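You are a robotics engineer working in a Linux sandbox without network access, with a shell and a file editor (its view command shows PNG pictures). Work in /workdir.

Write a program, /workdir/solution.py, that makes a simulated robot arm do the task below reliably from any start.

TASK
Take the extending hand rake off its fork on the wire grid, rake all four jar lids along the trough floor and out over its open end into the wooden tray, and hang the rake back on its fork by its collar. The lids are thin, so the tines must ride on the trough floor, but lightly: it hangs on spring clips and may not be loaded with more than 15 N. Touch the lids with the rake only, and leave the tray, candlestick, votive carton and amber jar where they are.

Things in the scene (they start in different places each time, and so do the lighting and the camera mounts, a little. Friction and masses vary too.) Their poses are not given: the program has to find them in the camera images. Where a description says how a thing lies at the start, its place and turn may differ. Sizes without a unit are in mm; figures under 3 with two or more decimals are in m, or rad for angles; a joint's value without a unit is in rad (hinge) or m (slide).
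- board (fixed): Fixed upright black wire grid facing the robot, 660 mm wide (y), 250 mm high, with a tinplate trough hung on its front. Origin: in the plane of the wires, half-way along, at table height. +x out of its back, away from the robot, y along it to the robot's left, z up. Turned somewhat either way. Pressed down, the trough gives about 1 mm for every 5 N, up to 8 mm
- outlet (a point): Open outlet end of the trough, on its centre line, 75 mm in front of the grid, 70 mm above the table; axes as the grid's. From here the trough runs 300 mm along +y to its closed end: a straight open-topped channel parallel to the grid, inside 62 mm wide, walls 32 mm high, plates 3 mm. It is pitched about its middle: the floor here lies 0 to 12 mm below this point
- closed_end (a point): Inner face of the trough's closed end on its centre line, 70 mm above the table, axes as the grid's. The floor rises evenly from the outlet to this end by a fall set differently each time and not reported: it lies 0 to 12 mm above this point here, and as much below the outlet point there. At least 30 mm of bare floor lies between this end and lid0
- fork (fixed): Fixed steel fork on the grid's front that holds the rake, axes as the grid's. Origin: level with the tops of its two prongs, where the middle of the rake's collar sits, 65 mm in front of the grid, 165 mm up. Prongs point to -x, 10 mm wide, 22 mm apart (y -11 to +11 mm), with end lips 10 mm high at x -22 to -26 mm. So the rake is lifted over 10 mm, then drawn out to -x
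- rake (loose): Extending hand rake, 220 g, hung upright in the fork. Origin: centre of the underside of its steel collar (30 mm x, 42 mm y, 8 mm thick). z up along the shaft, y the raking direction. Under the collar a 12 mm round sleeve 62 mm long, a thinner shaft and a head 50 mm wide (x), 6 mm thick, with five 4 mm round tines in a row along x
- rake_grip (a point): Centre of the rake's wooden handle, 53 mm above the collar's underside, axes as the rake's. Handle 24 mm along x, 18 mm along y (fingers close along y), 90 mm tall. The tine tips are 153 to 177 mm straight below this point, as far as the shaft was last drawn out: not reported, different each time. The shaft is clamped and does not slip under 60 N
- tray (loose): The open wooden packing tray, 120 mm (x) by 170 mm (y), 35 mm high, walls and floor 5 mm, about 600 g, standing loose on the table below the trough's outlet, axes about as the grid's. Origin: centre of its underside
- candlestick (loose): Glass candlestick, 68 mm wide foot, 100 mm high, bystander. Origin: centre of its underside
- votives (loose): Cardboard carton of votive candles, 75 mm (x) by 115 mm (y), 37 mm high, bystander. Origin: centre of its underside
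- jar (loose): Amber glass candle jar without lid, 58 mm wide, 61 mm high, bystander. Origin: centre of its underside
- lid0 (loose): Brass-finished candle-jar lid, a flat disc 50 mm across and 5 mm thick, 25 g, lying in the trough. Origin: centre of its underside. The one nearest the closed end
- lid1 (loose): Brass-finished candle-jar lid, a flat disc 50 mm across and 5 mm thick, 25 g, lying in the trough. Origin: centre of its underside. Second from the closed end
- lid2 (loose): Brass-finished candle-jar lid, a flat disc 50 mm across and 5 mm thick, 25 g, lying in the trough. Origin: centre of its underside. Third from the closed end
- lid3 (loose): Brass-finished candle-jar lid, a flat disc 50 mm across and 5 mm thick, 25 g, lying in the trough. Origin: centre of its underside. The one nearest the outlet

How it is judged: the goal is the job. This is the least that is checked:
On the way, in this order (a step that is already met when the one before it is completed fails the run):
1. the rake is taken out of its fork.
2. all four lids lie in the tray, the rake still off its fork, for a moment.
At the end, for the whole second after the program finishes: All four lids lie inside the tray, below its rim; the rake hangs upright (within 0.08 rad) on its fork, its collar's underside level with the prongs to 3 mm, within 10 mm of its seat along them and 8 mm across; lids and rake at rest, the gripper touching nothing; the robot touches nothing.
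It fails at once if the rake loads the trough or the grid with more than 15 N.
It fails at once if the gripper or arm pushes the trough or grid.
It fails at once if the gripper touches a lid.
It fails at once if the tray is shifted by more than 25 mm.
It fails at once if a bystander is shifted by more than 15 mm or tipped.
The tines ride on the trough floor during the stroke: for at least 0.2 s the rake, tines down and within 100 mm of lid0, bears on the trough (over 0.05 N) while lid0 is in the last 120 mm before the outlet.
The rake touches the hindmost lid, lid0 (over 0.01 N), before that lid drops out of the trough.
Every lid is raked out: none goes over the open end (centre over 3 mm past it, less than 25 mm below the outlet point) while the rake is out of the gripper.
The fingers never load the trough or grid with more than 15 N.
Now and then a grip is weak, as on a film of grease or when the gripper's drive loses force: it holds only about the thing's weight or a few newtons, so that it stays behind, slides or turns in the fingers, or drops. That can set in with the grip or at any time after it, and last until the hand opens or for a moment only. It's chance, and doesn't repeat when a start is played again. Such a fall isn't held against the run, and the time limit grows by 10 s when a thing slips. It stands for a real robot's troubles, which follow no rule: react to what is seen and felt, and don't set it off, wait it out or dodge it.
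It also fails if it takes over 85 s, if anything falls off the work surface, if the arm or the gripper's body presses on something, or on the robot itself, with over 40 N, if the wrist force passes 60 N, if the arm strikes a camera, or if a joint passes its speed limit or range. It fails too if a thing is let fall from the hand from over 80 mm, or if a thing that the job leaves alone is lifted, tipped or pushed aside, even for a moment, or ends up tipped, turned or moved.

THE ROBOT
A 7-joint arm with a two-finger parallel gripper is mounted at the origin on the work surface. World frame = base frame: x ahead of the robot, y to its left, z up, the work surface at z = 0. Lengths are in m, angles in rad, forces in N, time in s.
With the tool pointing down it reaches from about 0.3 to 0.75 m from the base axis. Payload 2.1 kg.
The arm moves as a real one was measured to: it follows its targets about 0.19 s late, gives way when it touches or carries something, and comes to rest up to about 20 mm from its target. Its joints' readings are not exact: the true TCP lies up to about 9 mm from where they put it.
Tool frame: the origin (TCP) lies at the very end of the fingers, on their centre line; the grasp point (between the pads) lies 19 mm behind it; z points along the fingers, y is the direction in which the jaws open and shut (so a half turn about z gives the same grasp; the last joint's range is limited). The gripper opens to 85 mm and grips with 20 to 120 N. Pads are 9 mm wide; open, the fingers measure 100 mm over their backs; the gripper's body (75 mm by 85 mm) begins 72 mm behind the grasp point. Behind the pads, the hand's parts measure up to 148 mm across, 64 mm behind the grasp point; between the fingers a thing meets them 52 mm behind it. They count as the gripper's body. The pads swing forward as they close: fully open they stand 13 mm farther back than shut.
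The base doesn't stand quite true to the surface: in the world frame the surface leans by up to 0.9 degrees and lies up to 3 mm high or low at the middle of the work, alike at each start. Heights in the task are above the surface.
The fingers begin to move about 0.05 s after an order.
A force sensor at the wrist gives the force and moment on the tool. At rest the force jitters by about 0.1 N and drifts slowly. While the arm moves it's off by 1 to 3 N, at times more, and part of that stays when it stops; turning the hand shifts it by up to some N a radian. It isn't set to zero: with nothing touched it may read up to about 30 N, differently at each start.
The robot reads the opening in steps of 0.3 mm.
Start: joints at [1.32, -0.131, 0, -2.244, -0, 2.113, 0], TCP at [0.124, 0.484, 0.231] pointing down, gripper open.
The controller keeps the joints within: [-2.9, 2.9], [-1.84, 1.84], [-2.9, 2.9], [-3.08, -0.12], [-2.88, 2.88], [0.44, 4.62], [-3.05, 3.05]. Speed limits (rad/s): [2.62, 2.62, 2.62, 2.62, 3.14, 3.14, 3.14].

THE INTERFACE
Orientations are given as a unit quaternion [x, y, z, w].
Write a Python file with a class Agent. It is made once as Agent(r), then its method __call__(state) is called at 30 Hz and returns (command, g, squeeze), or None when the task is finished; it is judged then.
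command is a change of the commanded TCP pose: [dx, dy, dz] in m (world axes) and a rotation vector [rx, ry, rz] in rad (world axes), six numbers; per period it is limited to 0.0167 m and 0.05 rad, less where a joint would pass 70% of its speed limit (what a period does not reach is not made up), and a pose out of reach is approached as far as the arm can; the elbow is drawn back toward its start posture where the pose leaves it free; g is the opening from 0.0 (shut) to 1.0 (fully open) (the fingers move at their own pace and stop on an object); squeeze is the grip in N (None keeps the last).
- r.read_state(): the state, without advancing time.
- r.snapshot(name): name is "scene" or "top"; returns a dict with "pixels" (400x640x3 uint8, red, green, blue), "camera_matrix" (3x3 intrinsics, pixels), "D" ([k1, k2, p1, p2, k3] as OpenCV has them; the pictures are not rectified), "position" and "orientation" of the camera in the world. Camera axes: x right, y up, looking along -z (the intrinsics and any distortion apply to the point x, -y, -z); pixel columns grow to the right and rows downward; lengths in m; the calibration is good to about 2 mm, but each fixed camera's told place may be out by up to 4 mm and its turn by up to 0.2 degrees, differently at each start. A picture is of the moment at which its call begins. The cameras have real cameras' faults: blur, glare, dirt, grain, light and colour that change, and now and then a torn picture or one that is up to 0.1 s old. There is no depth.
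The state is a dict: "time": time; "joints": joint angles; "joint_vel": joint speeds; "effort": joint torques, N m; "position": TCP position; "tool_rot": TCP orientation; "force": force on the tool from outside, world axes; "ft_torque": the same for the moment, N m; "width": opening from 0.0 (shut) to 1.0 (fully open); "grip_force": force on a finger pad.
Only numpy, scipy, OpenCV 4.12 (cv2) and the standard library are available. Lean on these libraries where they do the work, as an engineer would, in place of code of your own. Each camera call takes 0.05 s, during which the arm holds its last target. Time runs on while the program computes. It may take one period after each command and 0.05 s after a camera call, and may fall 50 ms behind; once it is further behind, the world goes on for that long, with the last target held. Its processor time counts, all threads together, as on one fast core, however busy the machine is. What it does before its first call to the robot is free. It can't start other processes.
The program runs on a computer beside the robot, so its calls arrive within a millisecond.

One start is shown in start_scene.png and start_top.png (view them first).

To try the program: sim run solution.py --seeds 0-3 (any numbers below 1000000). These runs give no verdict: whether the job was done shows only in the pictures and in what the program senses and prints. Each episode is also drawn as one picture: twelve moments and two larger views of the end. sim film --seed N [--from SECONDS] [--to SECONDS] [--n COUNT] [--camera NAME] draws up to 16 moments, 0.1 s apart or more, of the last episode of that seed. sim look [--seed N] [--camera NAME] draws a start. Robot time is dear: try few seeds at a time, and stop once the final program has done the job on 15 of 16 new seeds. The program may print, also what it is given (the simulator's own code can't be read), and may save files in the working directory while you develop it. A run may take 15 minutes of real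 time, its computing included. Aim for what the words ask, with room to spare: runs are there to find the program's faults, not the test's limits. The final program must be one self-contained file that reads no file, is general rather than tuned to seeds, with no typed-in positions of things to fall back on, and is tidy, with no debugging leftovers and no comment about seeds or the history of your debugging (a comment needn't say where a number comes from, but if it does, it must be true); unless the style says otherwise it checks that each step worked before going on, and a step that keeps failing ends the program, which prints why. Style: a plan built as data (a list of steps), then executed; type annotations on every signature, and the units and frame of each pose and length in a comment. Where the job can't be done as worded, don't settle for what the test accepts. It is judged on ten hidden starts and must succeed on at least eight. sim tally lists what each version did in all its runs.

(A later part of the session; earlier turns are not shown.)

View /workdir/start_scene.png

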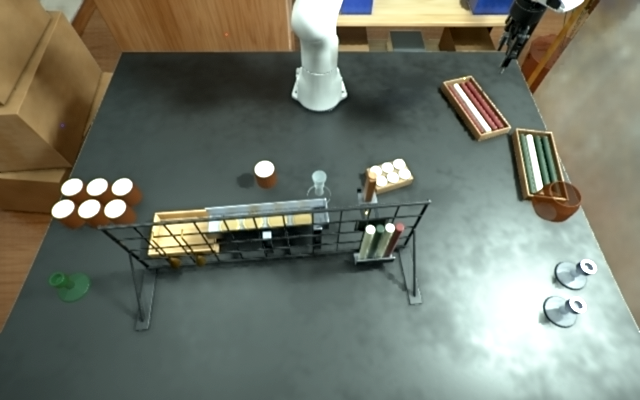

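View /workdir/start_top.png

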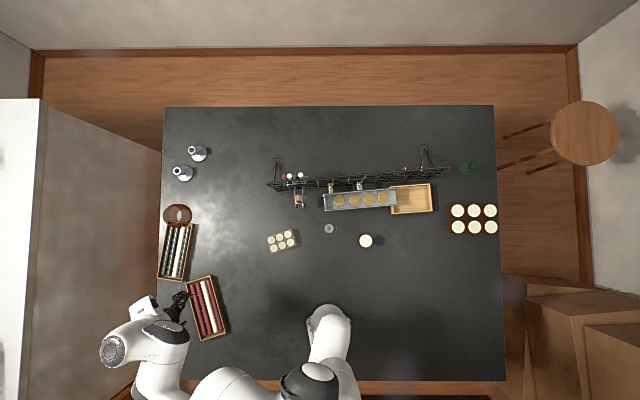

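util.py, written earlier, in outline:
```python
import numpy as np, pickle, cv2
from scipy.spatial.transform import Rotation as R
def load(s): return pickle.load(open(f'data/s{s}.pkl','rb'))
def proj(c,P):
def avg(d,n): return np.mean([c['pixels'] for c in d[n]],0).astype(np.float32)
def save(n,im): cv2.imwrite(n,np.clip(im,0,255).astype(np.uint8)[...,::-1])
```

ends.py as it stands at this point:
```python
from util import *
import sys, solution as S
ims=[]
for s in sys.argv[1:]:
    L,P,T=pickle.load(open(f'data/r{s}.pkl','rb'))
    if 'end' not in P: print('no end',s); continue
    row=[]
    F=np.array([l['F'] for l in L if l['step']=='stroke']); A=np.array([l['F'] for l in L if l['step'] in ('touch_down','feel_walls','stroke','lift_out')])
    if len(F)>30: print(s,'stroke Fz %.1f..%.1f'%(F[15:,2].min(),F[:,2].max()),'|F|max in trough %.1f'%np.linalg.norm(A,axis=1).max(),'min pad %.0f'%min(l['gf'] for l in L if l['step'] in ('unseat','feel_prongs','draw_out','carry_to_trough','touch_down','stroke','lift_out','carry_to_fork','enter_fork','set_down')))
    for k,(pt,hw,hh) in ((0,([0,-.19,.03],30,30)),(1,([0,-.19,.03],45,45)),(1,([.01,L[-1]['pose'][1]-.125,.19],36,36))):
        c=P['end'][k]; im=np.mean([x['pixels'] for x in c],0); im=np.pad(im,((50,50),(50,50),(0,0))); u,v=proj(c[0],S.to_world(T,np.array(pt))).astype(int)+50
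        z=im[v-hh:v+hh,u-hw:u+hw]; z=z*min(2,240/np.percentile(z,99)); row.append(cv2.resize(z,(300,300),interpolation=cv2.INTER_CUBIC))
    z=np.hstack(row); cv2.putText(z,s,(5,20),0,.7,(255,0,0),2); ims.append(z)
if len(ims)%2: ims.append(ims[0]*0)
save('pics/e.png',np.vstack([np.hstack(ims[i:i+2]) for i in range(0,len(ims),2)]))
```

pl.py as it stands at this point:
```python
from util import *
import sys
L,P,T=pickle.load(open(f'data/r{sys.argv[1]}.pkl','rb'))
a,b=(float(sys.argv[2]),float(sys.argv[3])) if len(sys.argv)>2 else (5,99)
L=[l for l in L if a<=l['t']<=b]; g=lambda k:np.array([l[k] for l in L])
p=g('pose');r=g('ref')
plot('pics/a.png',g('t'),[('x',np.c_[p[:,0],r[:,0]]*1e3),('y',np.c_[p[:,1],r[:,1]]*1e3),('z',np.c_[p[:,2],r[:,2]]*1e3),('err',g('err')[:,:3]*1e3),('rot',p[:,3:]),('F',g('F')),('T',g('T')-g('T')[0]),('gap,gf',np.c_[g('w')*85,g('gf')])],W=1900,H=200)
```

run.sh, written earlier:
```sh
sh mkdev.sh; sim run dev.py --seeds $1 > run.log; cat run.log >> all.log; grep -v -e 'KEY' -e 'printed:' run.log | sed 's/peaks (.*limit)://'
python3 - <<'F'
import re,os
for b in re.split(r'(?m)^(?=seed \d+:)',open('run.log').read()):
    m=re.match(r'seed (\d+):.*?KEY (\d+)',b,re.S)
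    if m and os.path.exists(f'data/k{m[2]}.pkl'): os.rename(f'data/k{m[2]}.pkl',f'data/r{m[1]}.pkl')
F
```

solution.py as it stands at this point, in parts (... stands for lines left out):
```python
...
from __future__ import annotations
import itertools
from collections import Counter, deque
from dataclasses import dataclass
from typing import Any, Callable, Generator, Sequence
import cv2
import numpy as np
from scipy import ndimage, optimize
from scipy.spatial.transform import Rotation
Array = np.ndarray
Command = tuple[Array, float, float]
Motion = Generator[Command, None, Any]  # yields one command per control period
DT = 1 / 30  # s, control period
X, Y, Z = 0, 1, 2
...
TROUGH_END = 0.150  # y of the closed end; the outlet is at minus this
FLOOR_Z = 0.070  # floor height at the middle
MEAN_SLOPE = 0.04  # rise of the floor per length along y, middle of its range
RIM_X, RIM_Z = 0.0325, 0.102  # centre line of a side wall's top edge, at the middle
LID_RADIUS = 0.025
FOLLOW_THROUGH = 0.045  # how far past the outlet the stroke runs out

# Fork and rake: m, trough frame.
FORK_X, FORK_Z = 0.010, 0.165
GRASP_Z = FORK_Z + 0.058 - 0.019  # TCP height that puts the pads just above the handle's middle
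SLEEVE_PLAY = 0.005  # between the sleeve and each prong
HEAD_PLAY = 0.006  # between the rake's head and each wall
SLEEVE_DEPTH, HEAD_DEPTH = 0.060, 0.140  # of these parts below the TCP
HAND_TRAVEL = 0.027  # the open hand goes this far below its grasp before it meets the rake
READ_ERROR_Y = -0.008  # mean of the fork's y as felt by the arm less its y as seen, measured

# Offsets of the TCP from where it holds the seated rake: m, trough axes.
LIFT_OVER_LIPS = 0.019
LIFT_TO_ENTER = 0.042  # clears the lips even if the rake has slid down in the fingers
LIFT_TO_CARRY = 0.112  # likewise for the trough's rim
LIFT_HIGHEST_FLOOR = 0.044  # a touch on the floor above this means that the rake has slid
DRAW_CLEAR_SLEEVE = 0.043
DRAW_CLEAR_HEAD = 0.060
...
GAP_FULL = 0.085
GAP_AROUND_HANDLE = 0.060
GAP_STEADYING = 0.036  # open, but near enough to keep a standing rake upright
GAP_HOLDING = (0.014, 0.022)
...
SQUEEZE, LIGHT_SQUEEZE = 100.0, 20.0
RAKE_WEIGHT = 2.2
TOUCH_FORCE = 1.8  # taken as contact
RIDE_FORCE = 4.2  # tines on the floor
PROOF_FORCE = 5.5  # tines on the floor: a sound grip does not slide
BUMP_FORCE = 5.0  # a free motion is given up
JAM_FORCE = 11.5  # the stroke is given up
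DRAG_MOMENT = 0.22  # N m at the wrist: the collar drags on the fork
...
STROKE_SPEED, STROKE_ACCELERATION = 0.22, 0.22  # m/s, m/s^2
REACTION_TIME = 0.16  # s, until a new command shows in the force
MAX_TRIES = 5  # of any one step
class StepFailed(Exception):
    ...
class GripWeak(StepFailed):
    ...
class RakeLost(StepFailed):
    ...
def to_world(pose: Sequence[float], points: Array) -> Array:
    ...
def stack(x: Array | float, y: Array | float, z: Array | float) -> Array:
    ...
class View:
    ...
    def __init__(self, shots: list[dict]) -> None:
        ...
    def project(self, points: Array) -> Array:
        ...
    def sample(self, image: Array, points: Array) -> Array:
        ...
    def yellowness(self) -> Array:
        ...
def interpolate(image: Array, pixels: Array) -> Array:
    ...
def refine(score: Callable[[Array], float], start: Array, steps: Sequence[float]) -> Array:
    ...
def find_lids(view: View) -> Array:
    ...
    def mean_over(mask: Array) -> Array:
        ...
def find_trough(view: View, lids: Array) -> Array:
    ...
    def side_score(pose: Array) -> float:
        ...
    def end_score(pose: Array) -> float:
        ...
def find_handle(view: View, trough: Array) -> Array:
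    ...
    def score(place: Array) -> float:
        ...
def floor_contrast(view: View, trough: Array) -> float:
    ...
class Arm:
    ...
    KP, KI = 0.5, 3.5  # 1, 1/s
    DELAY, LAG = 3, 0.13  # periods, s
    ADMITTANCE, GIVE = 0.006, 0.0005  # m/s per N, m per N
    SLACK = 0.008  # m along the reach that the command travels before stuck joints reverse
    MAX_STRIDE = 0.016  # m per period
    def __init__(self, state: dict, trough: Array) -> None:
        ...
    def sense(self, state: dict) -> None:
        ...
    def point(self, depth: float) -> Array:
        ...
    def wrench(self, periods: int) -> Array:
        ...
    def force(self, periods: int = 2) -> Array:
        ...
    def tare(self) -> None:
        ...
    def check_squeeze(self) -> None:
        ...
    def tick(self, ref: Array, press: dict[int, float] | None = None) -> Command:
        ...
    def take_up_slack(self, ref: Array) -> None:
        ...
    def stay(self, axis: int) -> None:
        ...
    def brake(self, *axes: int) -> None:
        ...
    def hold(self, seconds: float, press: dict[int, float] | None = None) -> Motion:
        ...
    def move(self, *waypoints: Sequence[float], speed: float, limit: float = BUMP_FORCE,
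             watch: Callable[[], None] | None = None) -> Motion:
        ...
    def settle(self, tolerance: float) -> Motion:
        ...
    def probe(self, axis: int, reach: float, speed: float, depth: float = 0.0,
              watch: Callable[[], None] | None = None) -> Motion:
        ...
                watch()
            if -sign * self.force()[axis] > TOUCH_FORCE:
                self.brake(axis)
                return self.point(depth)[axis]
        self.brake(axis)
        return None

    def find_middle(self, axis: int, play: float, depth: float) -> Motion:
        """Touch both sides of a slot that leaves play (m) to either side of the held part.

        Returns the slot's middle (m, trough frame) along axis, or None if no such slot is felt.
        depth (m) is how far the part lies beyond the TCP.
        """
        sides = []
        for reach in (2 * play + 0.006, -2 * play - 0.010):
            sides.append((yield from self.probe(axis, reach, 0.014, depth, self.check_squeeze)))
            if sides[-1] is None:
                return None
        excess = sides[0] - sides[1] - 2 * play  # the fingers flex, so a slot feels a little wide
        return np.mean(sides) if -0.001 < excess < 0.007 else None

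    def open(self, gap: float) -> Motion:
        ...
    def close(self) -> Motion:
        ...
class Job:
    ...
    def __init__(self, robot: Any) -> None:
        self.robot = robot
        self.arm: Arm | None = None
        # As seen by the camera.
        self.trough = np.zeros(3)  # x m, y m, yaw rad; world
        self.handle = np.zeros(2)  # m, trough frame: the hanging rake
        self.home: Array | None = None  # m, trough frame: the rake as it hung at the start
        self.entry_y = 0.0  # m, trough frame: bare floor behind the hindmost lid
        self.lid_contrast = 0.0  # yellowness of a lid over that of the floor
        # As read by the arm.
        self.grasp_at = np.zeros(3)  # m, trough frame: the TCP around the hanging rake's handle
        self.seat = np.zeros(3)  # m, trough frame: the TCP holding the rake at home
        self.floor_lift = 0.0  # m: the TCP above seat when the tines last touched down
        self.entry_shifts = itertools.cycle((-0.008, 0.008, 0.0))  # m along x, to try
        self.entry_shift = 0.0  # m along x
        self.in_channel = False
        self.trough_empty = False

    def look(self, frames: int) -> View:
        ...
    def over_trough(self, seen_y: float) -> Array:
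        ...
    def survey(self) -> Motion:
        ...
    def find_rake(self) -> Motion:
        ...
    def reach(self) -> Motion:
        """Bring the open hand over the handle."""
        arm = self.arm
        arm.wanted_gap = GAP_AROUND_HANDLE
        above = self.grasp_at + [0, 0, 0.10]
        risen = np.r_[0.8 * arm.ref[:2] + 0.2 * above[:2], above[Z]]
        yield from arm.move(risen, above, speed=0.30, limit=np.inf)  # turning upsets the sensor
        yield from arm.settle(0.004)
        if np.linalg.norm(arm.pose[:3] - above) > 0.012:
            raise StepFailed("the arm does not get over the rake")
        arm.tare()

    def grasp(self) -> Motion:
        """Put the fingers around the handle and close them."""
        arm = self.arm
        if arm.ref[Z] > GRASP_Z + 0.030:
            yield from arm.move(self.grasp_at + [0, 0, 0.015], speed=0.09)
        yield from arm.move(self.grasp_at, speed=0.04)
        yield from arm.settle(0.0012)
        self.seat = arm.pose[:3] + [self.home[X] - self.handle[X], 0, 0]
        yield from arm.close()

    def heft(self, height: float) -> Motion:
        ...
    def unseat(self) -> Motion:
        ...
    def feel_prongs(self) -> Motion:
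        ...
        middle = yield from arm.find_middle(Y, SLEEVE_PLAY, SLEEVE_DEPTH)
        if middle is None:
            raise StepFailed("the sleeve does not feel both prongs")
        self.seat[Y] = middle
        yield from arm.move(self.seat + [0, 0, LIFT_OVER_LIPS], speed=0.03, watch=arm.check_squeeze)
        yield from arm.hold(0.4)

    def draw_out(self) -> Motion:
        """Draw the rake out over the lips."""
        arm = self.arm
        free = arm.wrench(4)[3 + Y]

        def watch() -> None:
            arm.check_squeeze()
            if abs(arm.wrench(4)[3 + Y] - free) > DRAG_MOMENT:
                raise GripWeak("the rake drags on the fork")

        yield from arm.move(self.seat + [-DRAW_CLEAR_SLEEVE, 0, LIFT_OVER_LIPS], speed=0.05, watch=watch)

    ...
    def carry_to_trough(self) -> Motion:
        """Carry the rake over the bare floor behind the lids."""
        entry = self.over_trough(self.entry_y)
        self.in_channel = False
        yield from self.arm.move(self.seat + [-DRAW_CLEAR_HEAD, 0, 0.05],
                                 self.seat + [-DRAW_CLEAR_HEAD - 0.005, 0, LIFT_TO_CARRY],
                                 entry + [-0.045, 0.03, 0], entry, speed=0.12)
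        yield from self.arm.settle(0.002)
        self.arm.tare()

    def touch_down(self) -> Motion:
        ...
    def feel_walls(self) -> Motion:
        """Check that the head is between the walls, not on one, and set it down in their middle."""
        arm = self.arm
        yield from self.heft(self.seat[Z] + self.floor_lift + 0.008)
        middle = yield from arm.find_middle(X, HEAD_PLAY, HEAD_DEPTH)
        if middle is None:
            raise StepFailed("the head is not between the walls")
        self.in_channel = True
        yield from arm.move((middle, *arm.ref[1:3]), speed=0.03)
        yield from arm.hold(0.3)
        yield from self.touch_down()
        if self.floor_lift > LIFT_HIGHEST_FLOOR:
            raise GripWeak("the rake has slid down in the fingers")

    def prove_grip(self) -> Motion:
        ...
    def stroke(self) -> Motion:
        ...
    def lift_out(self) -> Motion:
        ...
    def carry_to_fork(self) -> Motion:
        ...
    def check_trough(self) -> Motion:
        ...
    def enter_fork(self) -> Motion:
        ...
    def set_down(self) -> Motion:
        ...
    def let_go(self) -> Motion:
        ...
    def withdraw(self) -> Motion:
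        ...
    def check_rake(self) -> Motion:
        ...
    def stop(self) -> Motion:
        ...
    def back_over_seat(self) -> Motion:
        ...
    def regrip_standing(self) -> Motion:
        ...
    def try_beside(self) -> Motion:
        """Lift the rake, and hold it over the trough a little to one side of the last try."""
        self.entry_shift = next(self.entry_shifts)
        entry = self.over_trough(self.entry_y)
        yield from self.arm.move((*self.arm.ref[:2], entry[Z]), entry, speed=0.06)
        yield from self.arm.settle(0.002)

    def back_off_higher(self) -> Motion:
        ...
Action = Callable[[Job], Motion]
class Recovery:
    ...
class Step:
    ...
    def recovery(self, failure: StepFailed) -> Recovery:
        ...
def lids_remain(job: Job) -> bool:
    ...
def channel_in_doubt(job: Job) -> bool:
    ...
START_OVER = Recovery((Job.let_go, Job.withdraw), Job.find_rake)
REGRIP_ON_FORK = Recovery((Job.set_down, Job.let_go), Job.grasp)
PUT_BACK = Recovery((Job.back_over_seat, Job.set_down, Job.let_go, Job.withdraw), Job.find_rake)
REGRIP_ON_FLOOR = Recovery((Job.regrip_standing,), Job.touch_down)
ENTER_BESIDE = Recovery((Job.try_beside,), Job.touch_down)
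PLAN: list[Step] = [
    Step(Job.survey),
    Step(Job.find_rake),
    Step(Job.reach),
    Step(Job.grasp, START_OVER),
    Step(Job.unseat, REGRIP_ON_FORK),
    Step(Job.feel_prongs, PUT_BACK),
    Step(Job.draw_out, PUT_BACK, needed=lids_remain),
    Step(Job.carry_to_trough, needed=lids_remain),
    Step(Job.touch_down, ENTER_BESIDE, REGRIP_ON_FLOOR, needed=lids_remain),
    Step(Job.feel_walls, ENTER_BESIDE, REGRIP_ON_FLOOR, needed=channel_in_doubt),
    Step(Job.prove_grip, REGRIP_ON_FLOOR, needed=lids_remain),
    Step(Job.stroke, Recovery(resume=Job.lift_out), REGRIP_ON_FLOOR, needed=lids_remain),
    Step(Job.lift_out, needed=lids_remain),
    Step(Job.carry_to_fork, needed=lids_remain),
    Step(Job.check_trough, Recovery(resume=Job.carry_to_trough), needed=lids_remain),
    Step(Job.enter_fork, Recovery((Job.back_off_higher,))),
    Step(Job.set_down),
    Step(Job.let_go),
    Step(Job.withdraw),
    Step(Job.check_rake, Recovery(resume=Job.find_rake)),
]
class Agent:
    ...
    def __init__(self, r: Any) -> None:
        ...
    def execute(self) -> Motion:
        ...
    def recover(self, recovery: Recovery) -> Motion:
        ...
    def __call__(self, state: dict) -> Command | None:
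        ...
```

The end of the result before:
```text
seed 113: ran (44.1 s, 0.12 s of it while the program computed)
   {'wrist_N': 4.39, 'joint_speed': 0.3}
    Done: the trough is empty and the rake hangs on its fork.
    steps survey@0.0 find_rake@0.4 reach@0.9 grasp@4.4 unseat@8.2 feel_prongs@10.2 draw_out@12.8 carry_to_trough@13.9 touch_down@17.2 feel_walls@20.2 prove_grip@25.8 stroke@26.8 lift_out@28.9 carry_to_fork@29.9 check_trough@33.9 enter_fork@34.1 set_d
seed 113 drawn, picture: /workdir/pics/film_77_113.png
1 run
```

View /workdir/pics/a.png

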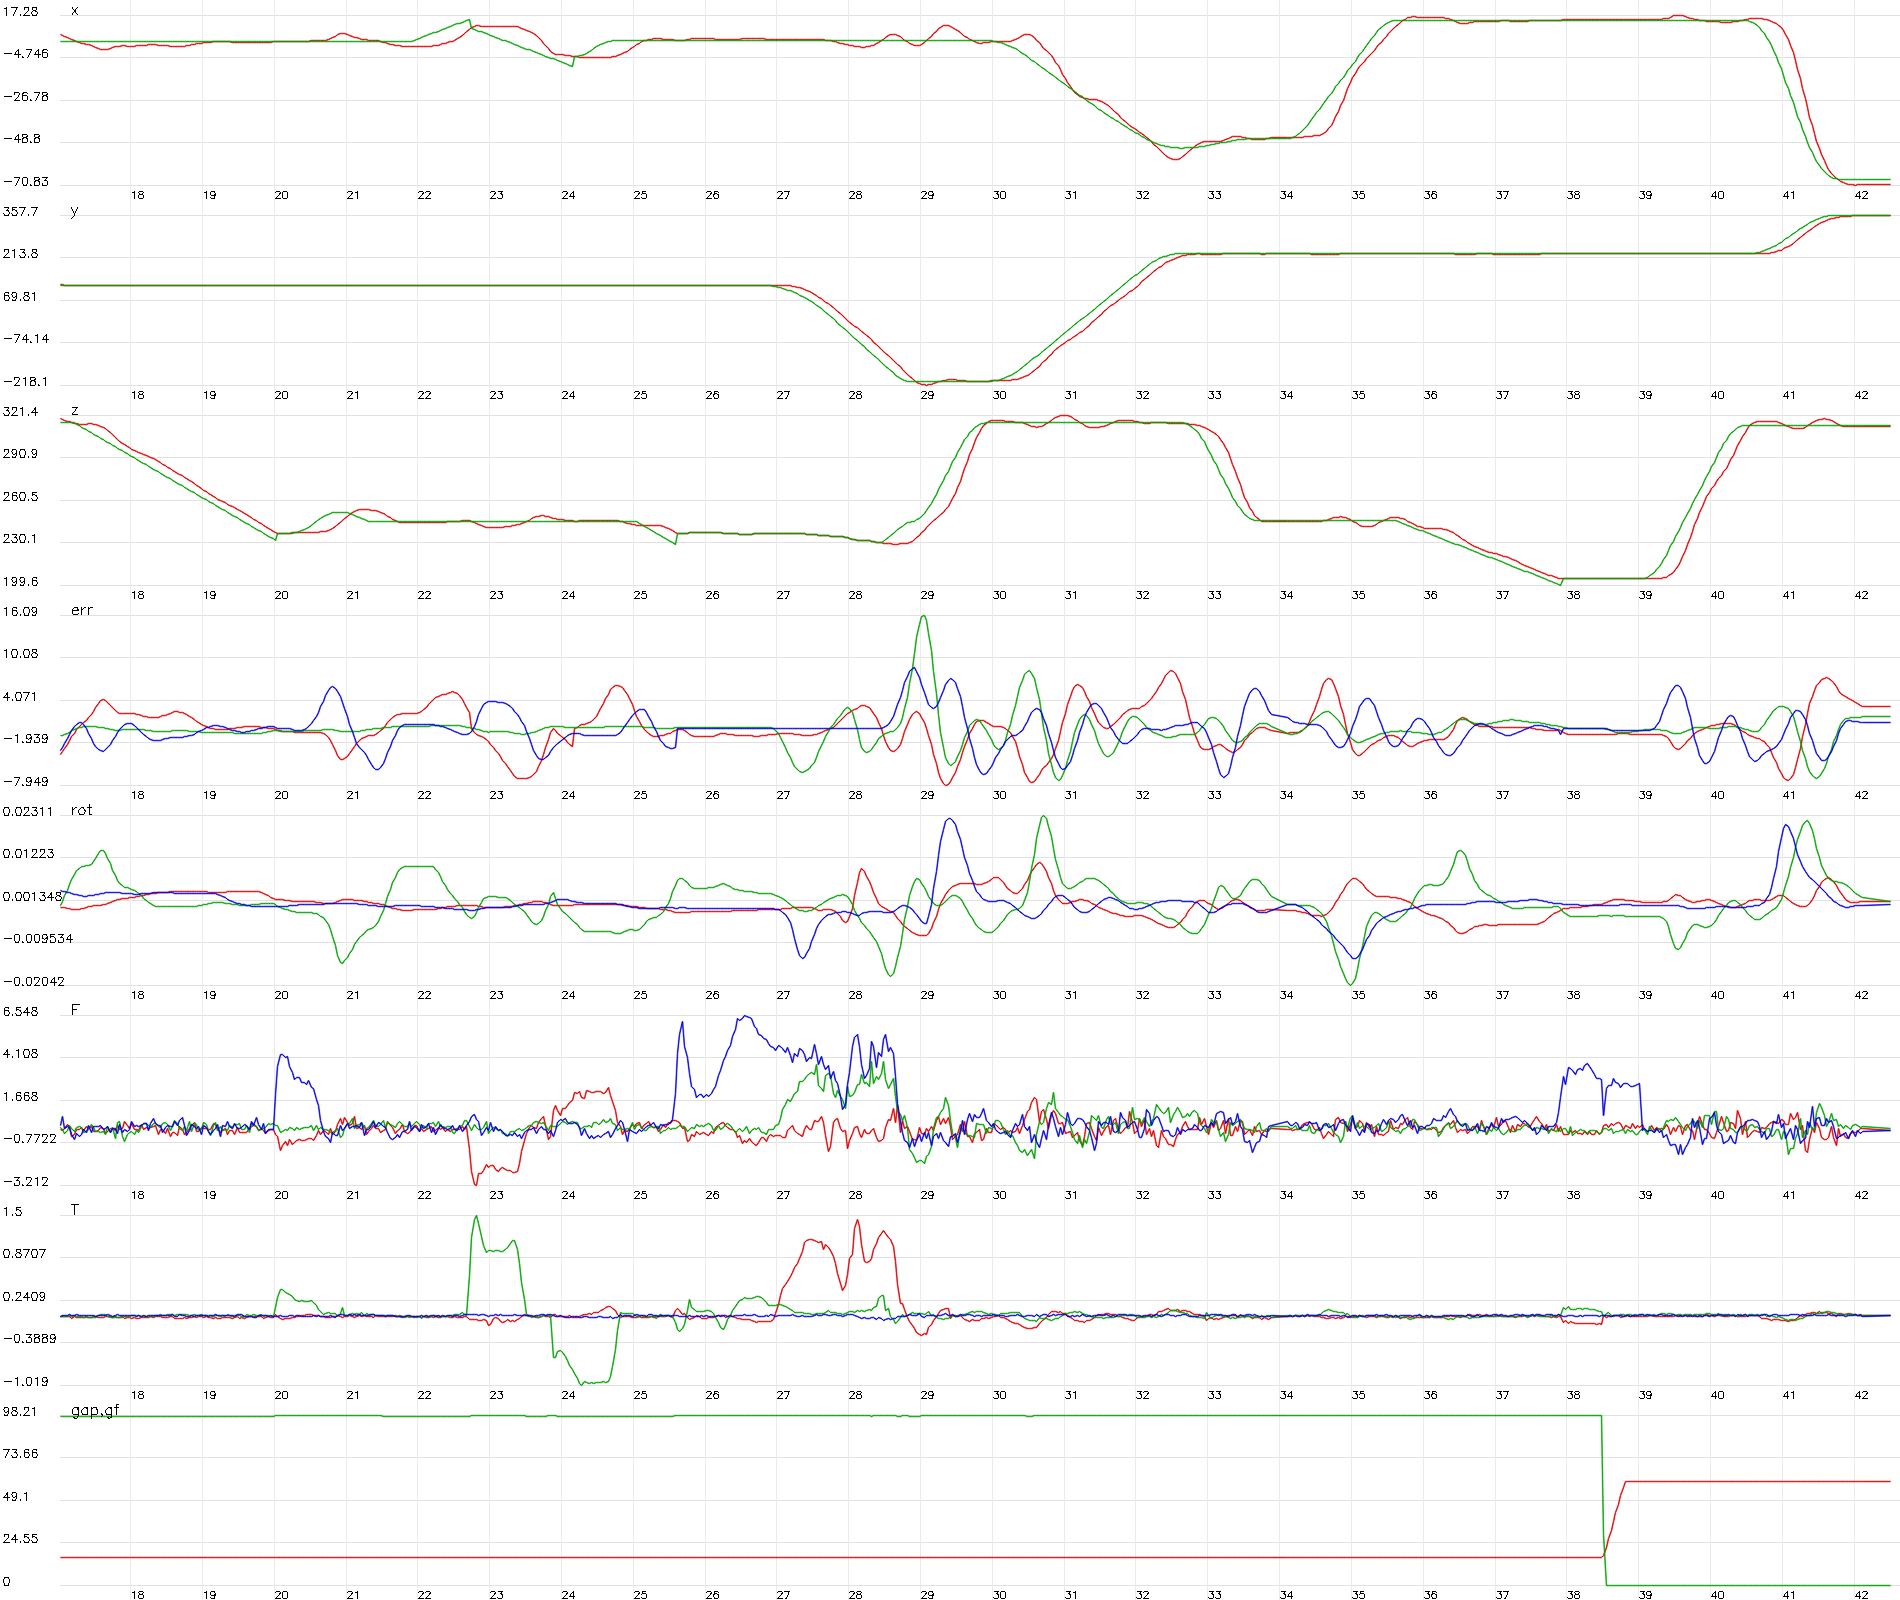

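```bash
cd /workdir; f=$(grep 'seed 113 drawn' f2.log | awk '{print $NF}'); python3 - $f <<'E'
import cv2,sys,numpy as np
im=cv2.imread(sys.argv[1]); t=[]
for k in range(3,12):
    a=im[(k//4)*225:(k//4+1)*225,(k%4)*300:(k%4+1)*300]
    z=cv2.resize(a[75:150,145:205],None,fx=6,fy=6,interpolation=cv2.INTER_CUBIC); z[:28,:160]=cv2.resize(a[:14,:80],None,fx=2,fy=2); t.append(z)
t.append(cv2.resize(im[675:,600:][150:300,290:410],None,fx=3,fy=3,interpolation=cv2.INTER_CUBIC))
cv2.imwrite('pics/b.png',np.vstack([np.hstack(t[:5]),np.hstack(t[5:])]))
E
python3 - <<'E'
from util import *
import glob
for f in sorted(glob.glob('data/r*.pkl')):
    L,P,T=pickle.load(open(f,'rb'))
    g=lambda k:np.array([l[k] for l in L]); st=g('step'); i=np.where(st=='touch_down')[0]
    if len(i)<60: continue
    F=g('F')[i[0]:i[0]+55,2]; print(f,'descent Fz mean %.2f max2 %.2f'%(F.mean(),np.convolve(F,[.5,.5],'valid').max()))
E
```

View /workdir/pics/b.png

```text
data/r0.pkl descent Fz mean -0.03 max2 0.31
data/r1.pkl descent Fz mean 0.15 max2 0.71
data/r11.pkl descent Fz mean 0.09 max2 0.68
data/r113.pkl descent Fz mean 0.09 max2 0.57
data/r13.pkl descent Fz mean 0.15 max2 0.56
data/r15.pkl descent Fz mean 0.26 max2 0.82
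data/r2.pkl descent Fz mean 0.21 max2 0.80
data/r3.pkl descent Fz mean 0.11 max2 0.37
data/r4.pkl descent Fz mean 0.01 max2 0.44
data/r5.pkl descent Fz mean -0.14 max2 0.23
data/r6.pkl descent Fz mean 0.36 max2 0.68
data/r9.pkl descent Fz mean 0.17 max2 0.52
```

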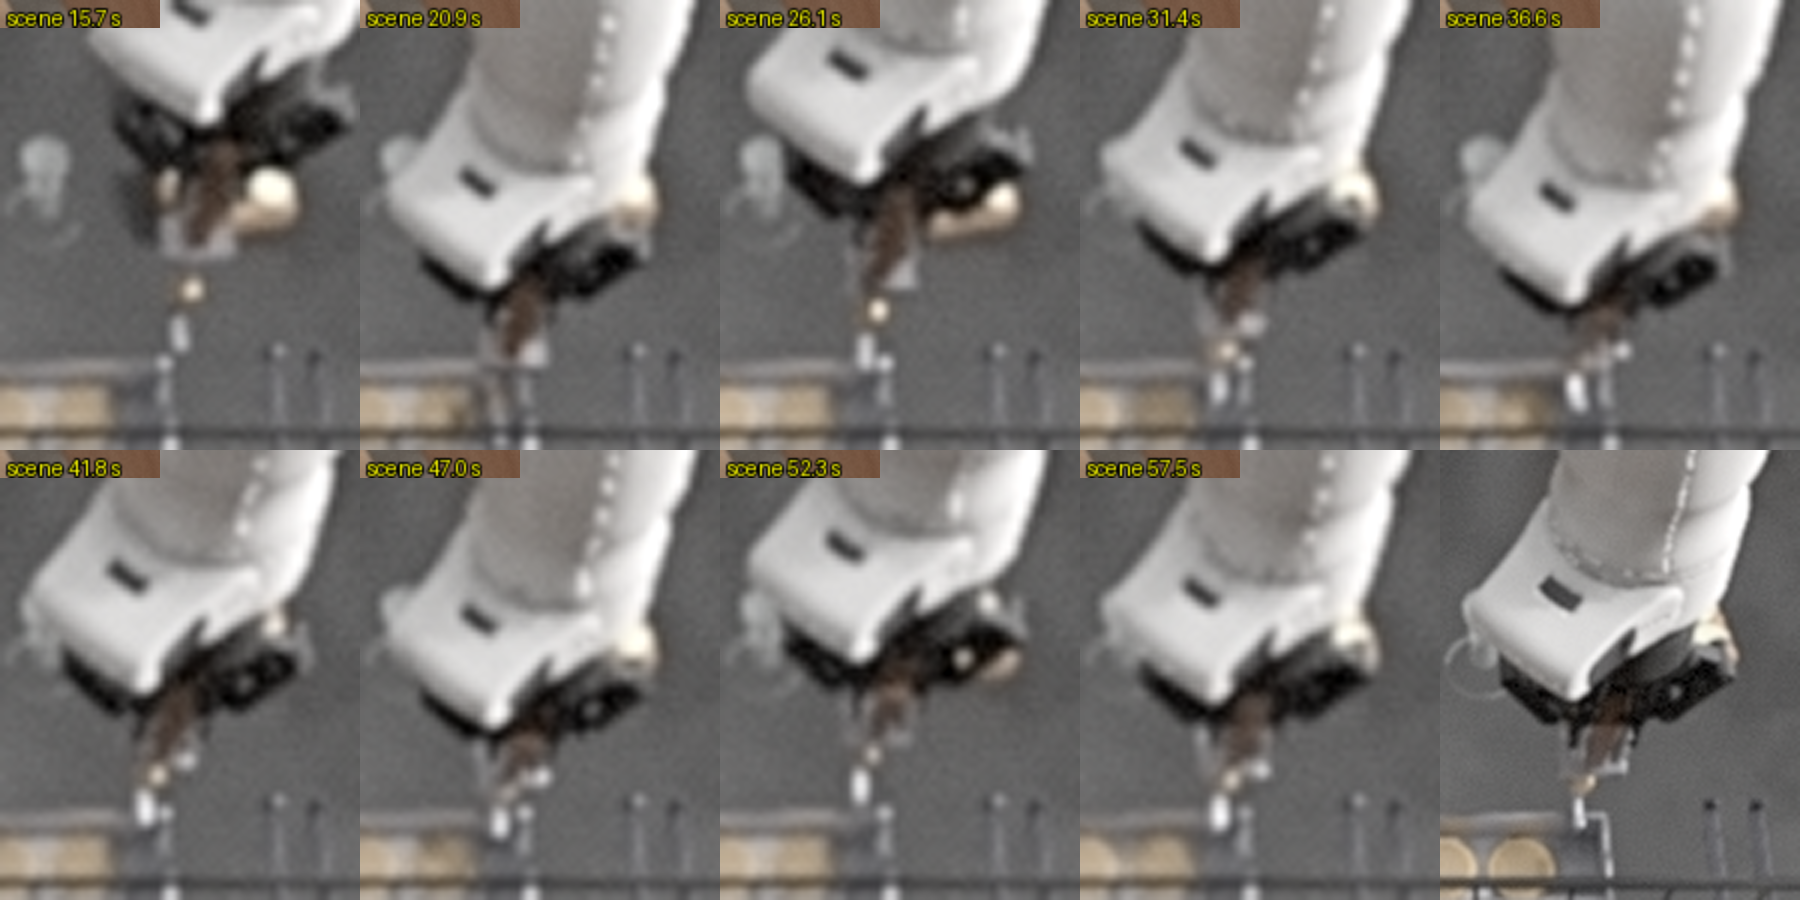

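```bash
cd /workdir; python3 - <<'E'
s=open('solution.py').read()
def rep(a,b):
    global s
    assert s.count(a)==1,(s.count(a),a); s=s.replace(a,b)
def between(a,b,new):
    global s
    i=s.index(a); j=s.index(b,i); s=s[:i]+new+s[j:]
between("    def find_middle","    def open(",'''    def centre(self, axis: int, play: float, depth: float) -> Motion:
        """Touch both sides of a slot along a trough axis, and go to its middle.

        The held part, depth (m) beyond the TCP, should have play (m) to either side. Returns how
        much wider the slot feels (m). If a side is not felt, goes back and returns infinity.
        """
        target, excess = self.ref[:3].copy(), np.inf
        first = yield from self.probe(axis, 2 * play + 0.004, 0.014, depth, self.check_squeeze)
        if first is not None:
            second = yield from self.probe(axis, -2 * play - 0.010, 0.014, depth, self.check_squeeze)
            if second is not None:
                target[axis], excess = (first + second) / 2, first - second - 2 * play
        yield from self.move(target, speed=0.03, watch=self.check_squeeze)
        yield from self.hold(0.4)
        return excess

''')
between("        arm = self.arm\n        middle = yield from arm.find_middle(Y","    def draw_out",'''        excess = yield from self.arm.centre(Y, SLEEVE_PLAY, SLEEVE_DEPTH)
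        if not FLEX[0] < excess < FLEX[1]:
            raise StepFailed("the sleeve does not feel both prongs")
        self.seat[Y] = self.arm.ref[Y]

''')
between("        middle = yield from arm.find_middle(X","        yield from self.touch_down()",'''        excess = yield from arm.centre(X, HEAD_PLAY, HEAD_DEPTH)
        if excess >= FLEX[1] and self.floor_lift < LIFT_HIGHEST_FLOOR:
            raise GripWeak("the rake turns in the fingers when it meets a wall")
        if not FLEX[0] < excess < FLEX[1]:
            raise StepFailed("the head is not between the walls")
        self.in_channel, self.entry_shift = True, 0.0
        self.seat[X] = arm.ref[X] + FORK_X  # holds for the present grip, wherever it lies on the handle
''')
rep("SLEEVE_DEPTH, HEAD_DEPTH =","FLEX = (-0.001, 0.007)  # how much wider than it is a slot may feel, as the fingers flex\nSLEEVE_DEPTH, HEAD_DEPTH =")
rep("""        yield from self.arm.settle(0.002)
        self.arm.tare()
""","""        yield from self.arm.settle(0.002)
        yield from self.arm.hold(0.2)
        self.arm.tare()
""")
rep("the TCP holding the rake at home","the TCP holding the seated rake")
open('solution.py','w').write(s)
E
echo "CASES={548:('feel_walls',0,'open',999,.0177),530:('feel_walls',0,'open',999,.0174),503:('feel_walls',0,'open',999,.0170)}" > cases.txt; sed -i 's/<.9\]/<1.1]/' inj.py; INJ=1 bash run.sh 0,3,6 | cut -c1-330; python3 ends.py 0 3 6; python3 pl.py 3 19 42
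```

View /workdir/pics/e.png

```text
seed 0: ran (56.28 s)
   {'wrist_N': 4.53, 'joint_speed': 0.32}
    INJECT ('feel_walls', 0, 'open', 999, 0.0177) 22.2
    feel_walls failed: the rake turns in the fingers when it meets a wall
    Done: the trough is empty and the rake hangs on its fork.
    steps survey@0.0 find_rake@0.4 reach@0.8 grasp@4.9 unseat@8.9 feel_prongs@10.8 draw_out@13.7 carry_to_trough@14.9 touch_down@19.2 feel_walls@22.2 touch_down@32.0 feel_walls@32.2 prove_grip@37.8 stroke@38.8 lift_out@40.8 carry_to_fork@42.0 check_trough@46.1 enter_fork@46.3 set_down@47.9 let_go@50.6 withdraw@51.2 check_rake@54
seed 3: ran (45.1 s, 0.08 s of it while the program computed)
   {'wrist_N': 4.4, 'joint_speed': 0.31}
    INJECT ('feel_walls', 0, 'open', 999, 0.0174) 21.6
    Done: the trough is empty and the rake hangs on its fork.
    steps survey@0.0 find_rake@0.5 reach@0.8 grasp@4.0 unseat@8.1 feel_prongs@10.0 draw_out@13.0 carry_to_trough@14.2 touch_down@17.9 feel_walls@21.5 prove_grip@26.9 stroke@27.8 lift_out@29.8 carry_to_fork@31.0 check_trough@34.9 enter_fork@35.1 set_down@36.7 let_go@39.5 withdraw@40.1 check_rake@43.1
seed 6: ran (44.95 s, 0.1 s of it while the program computed)
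   {'wrist_N': 4.74, 'joint_speed': 0.32}
    INJECT ('feel_walls', 0, 'open', 999, 0.017) 21.2
    Done: the trough is empty and the rake hangs on its fork.
    steps survey@0.0 find_rake@0.4 reach@0.9 grasp@4.0 unseat@8.2 feel_prongs@10.2 draw_out@12.8 carry_to_trough@14.0 touch_down@18.0 feel_walls@21.1 prove_grip@26.6 stroke@27.5 lift_out@29.6 carry_to_fork@30.8 check_trough@34.8 enter_fork@35.0 set_down@36.6 let_go@39.3 withdraw@39.9 check_rake@43.0
seed 0 drawn, picture: /workdir/pics/film_80_0.png
seed 3 drawn, picture: /workdir/pics/film_80_3.png
seed 6 drawn, picture: /workdir/pics/film_80_6.png
3 run
0 stroke Fz -1.0..6.2 |F|max in trough 6.3 min pad 97
3 stroke Fz -1.4..5.3 |F|max in trough 6.4 min pad 97
6 stroke Fz -0.5..6.3 |F|max in trough 6.9 min pad 97
```

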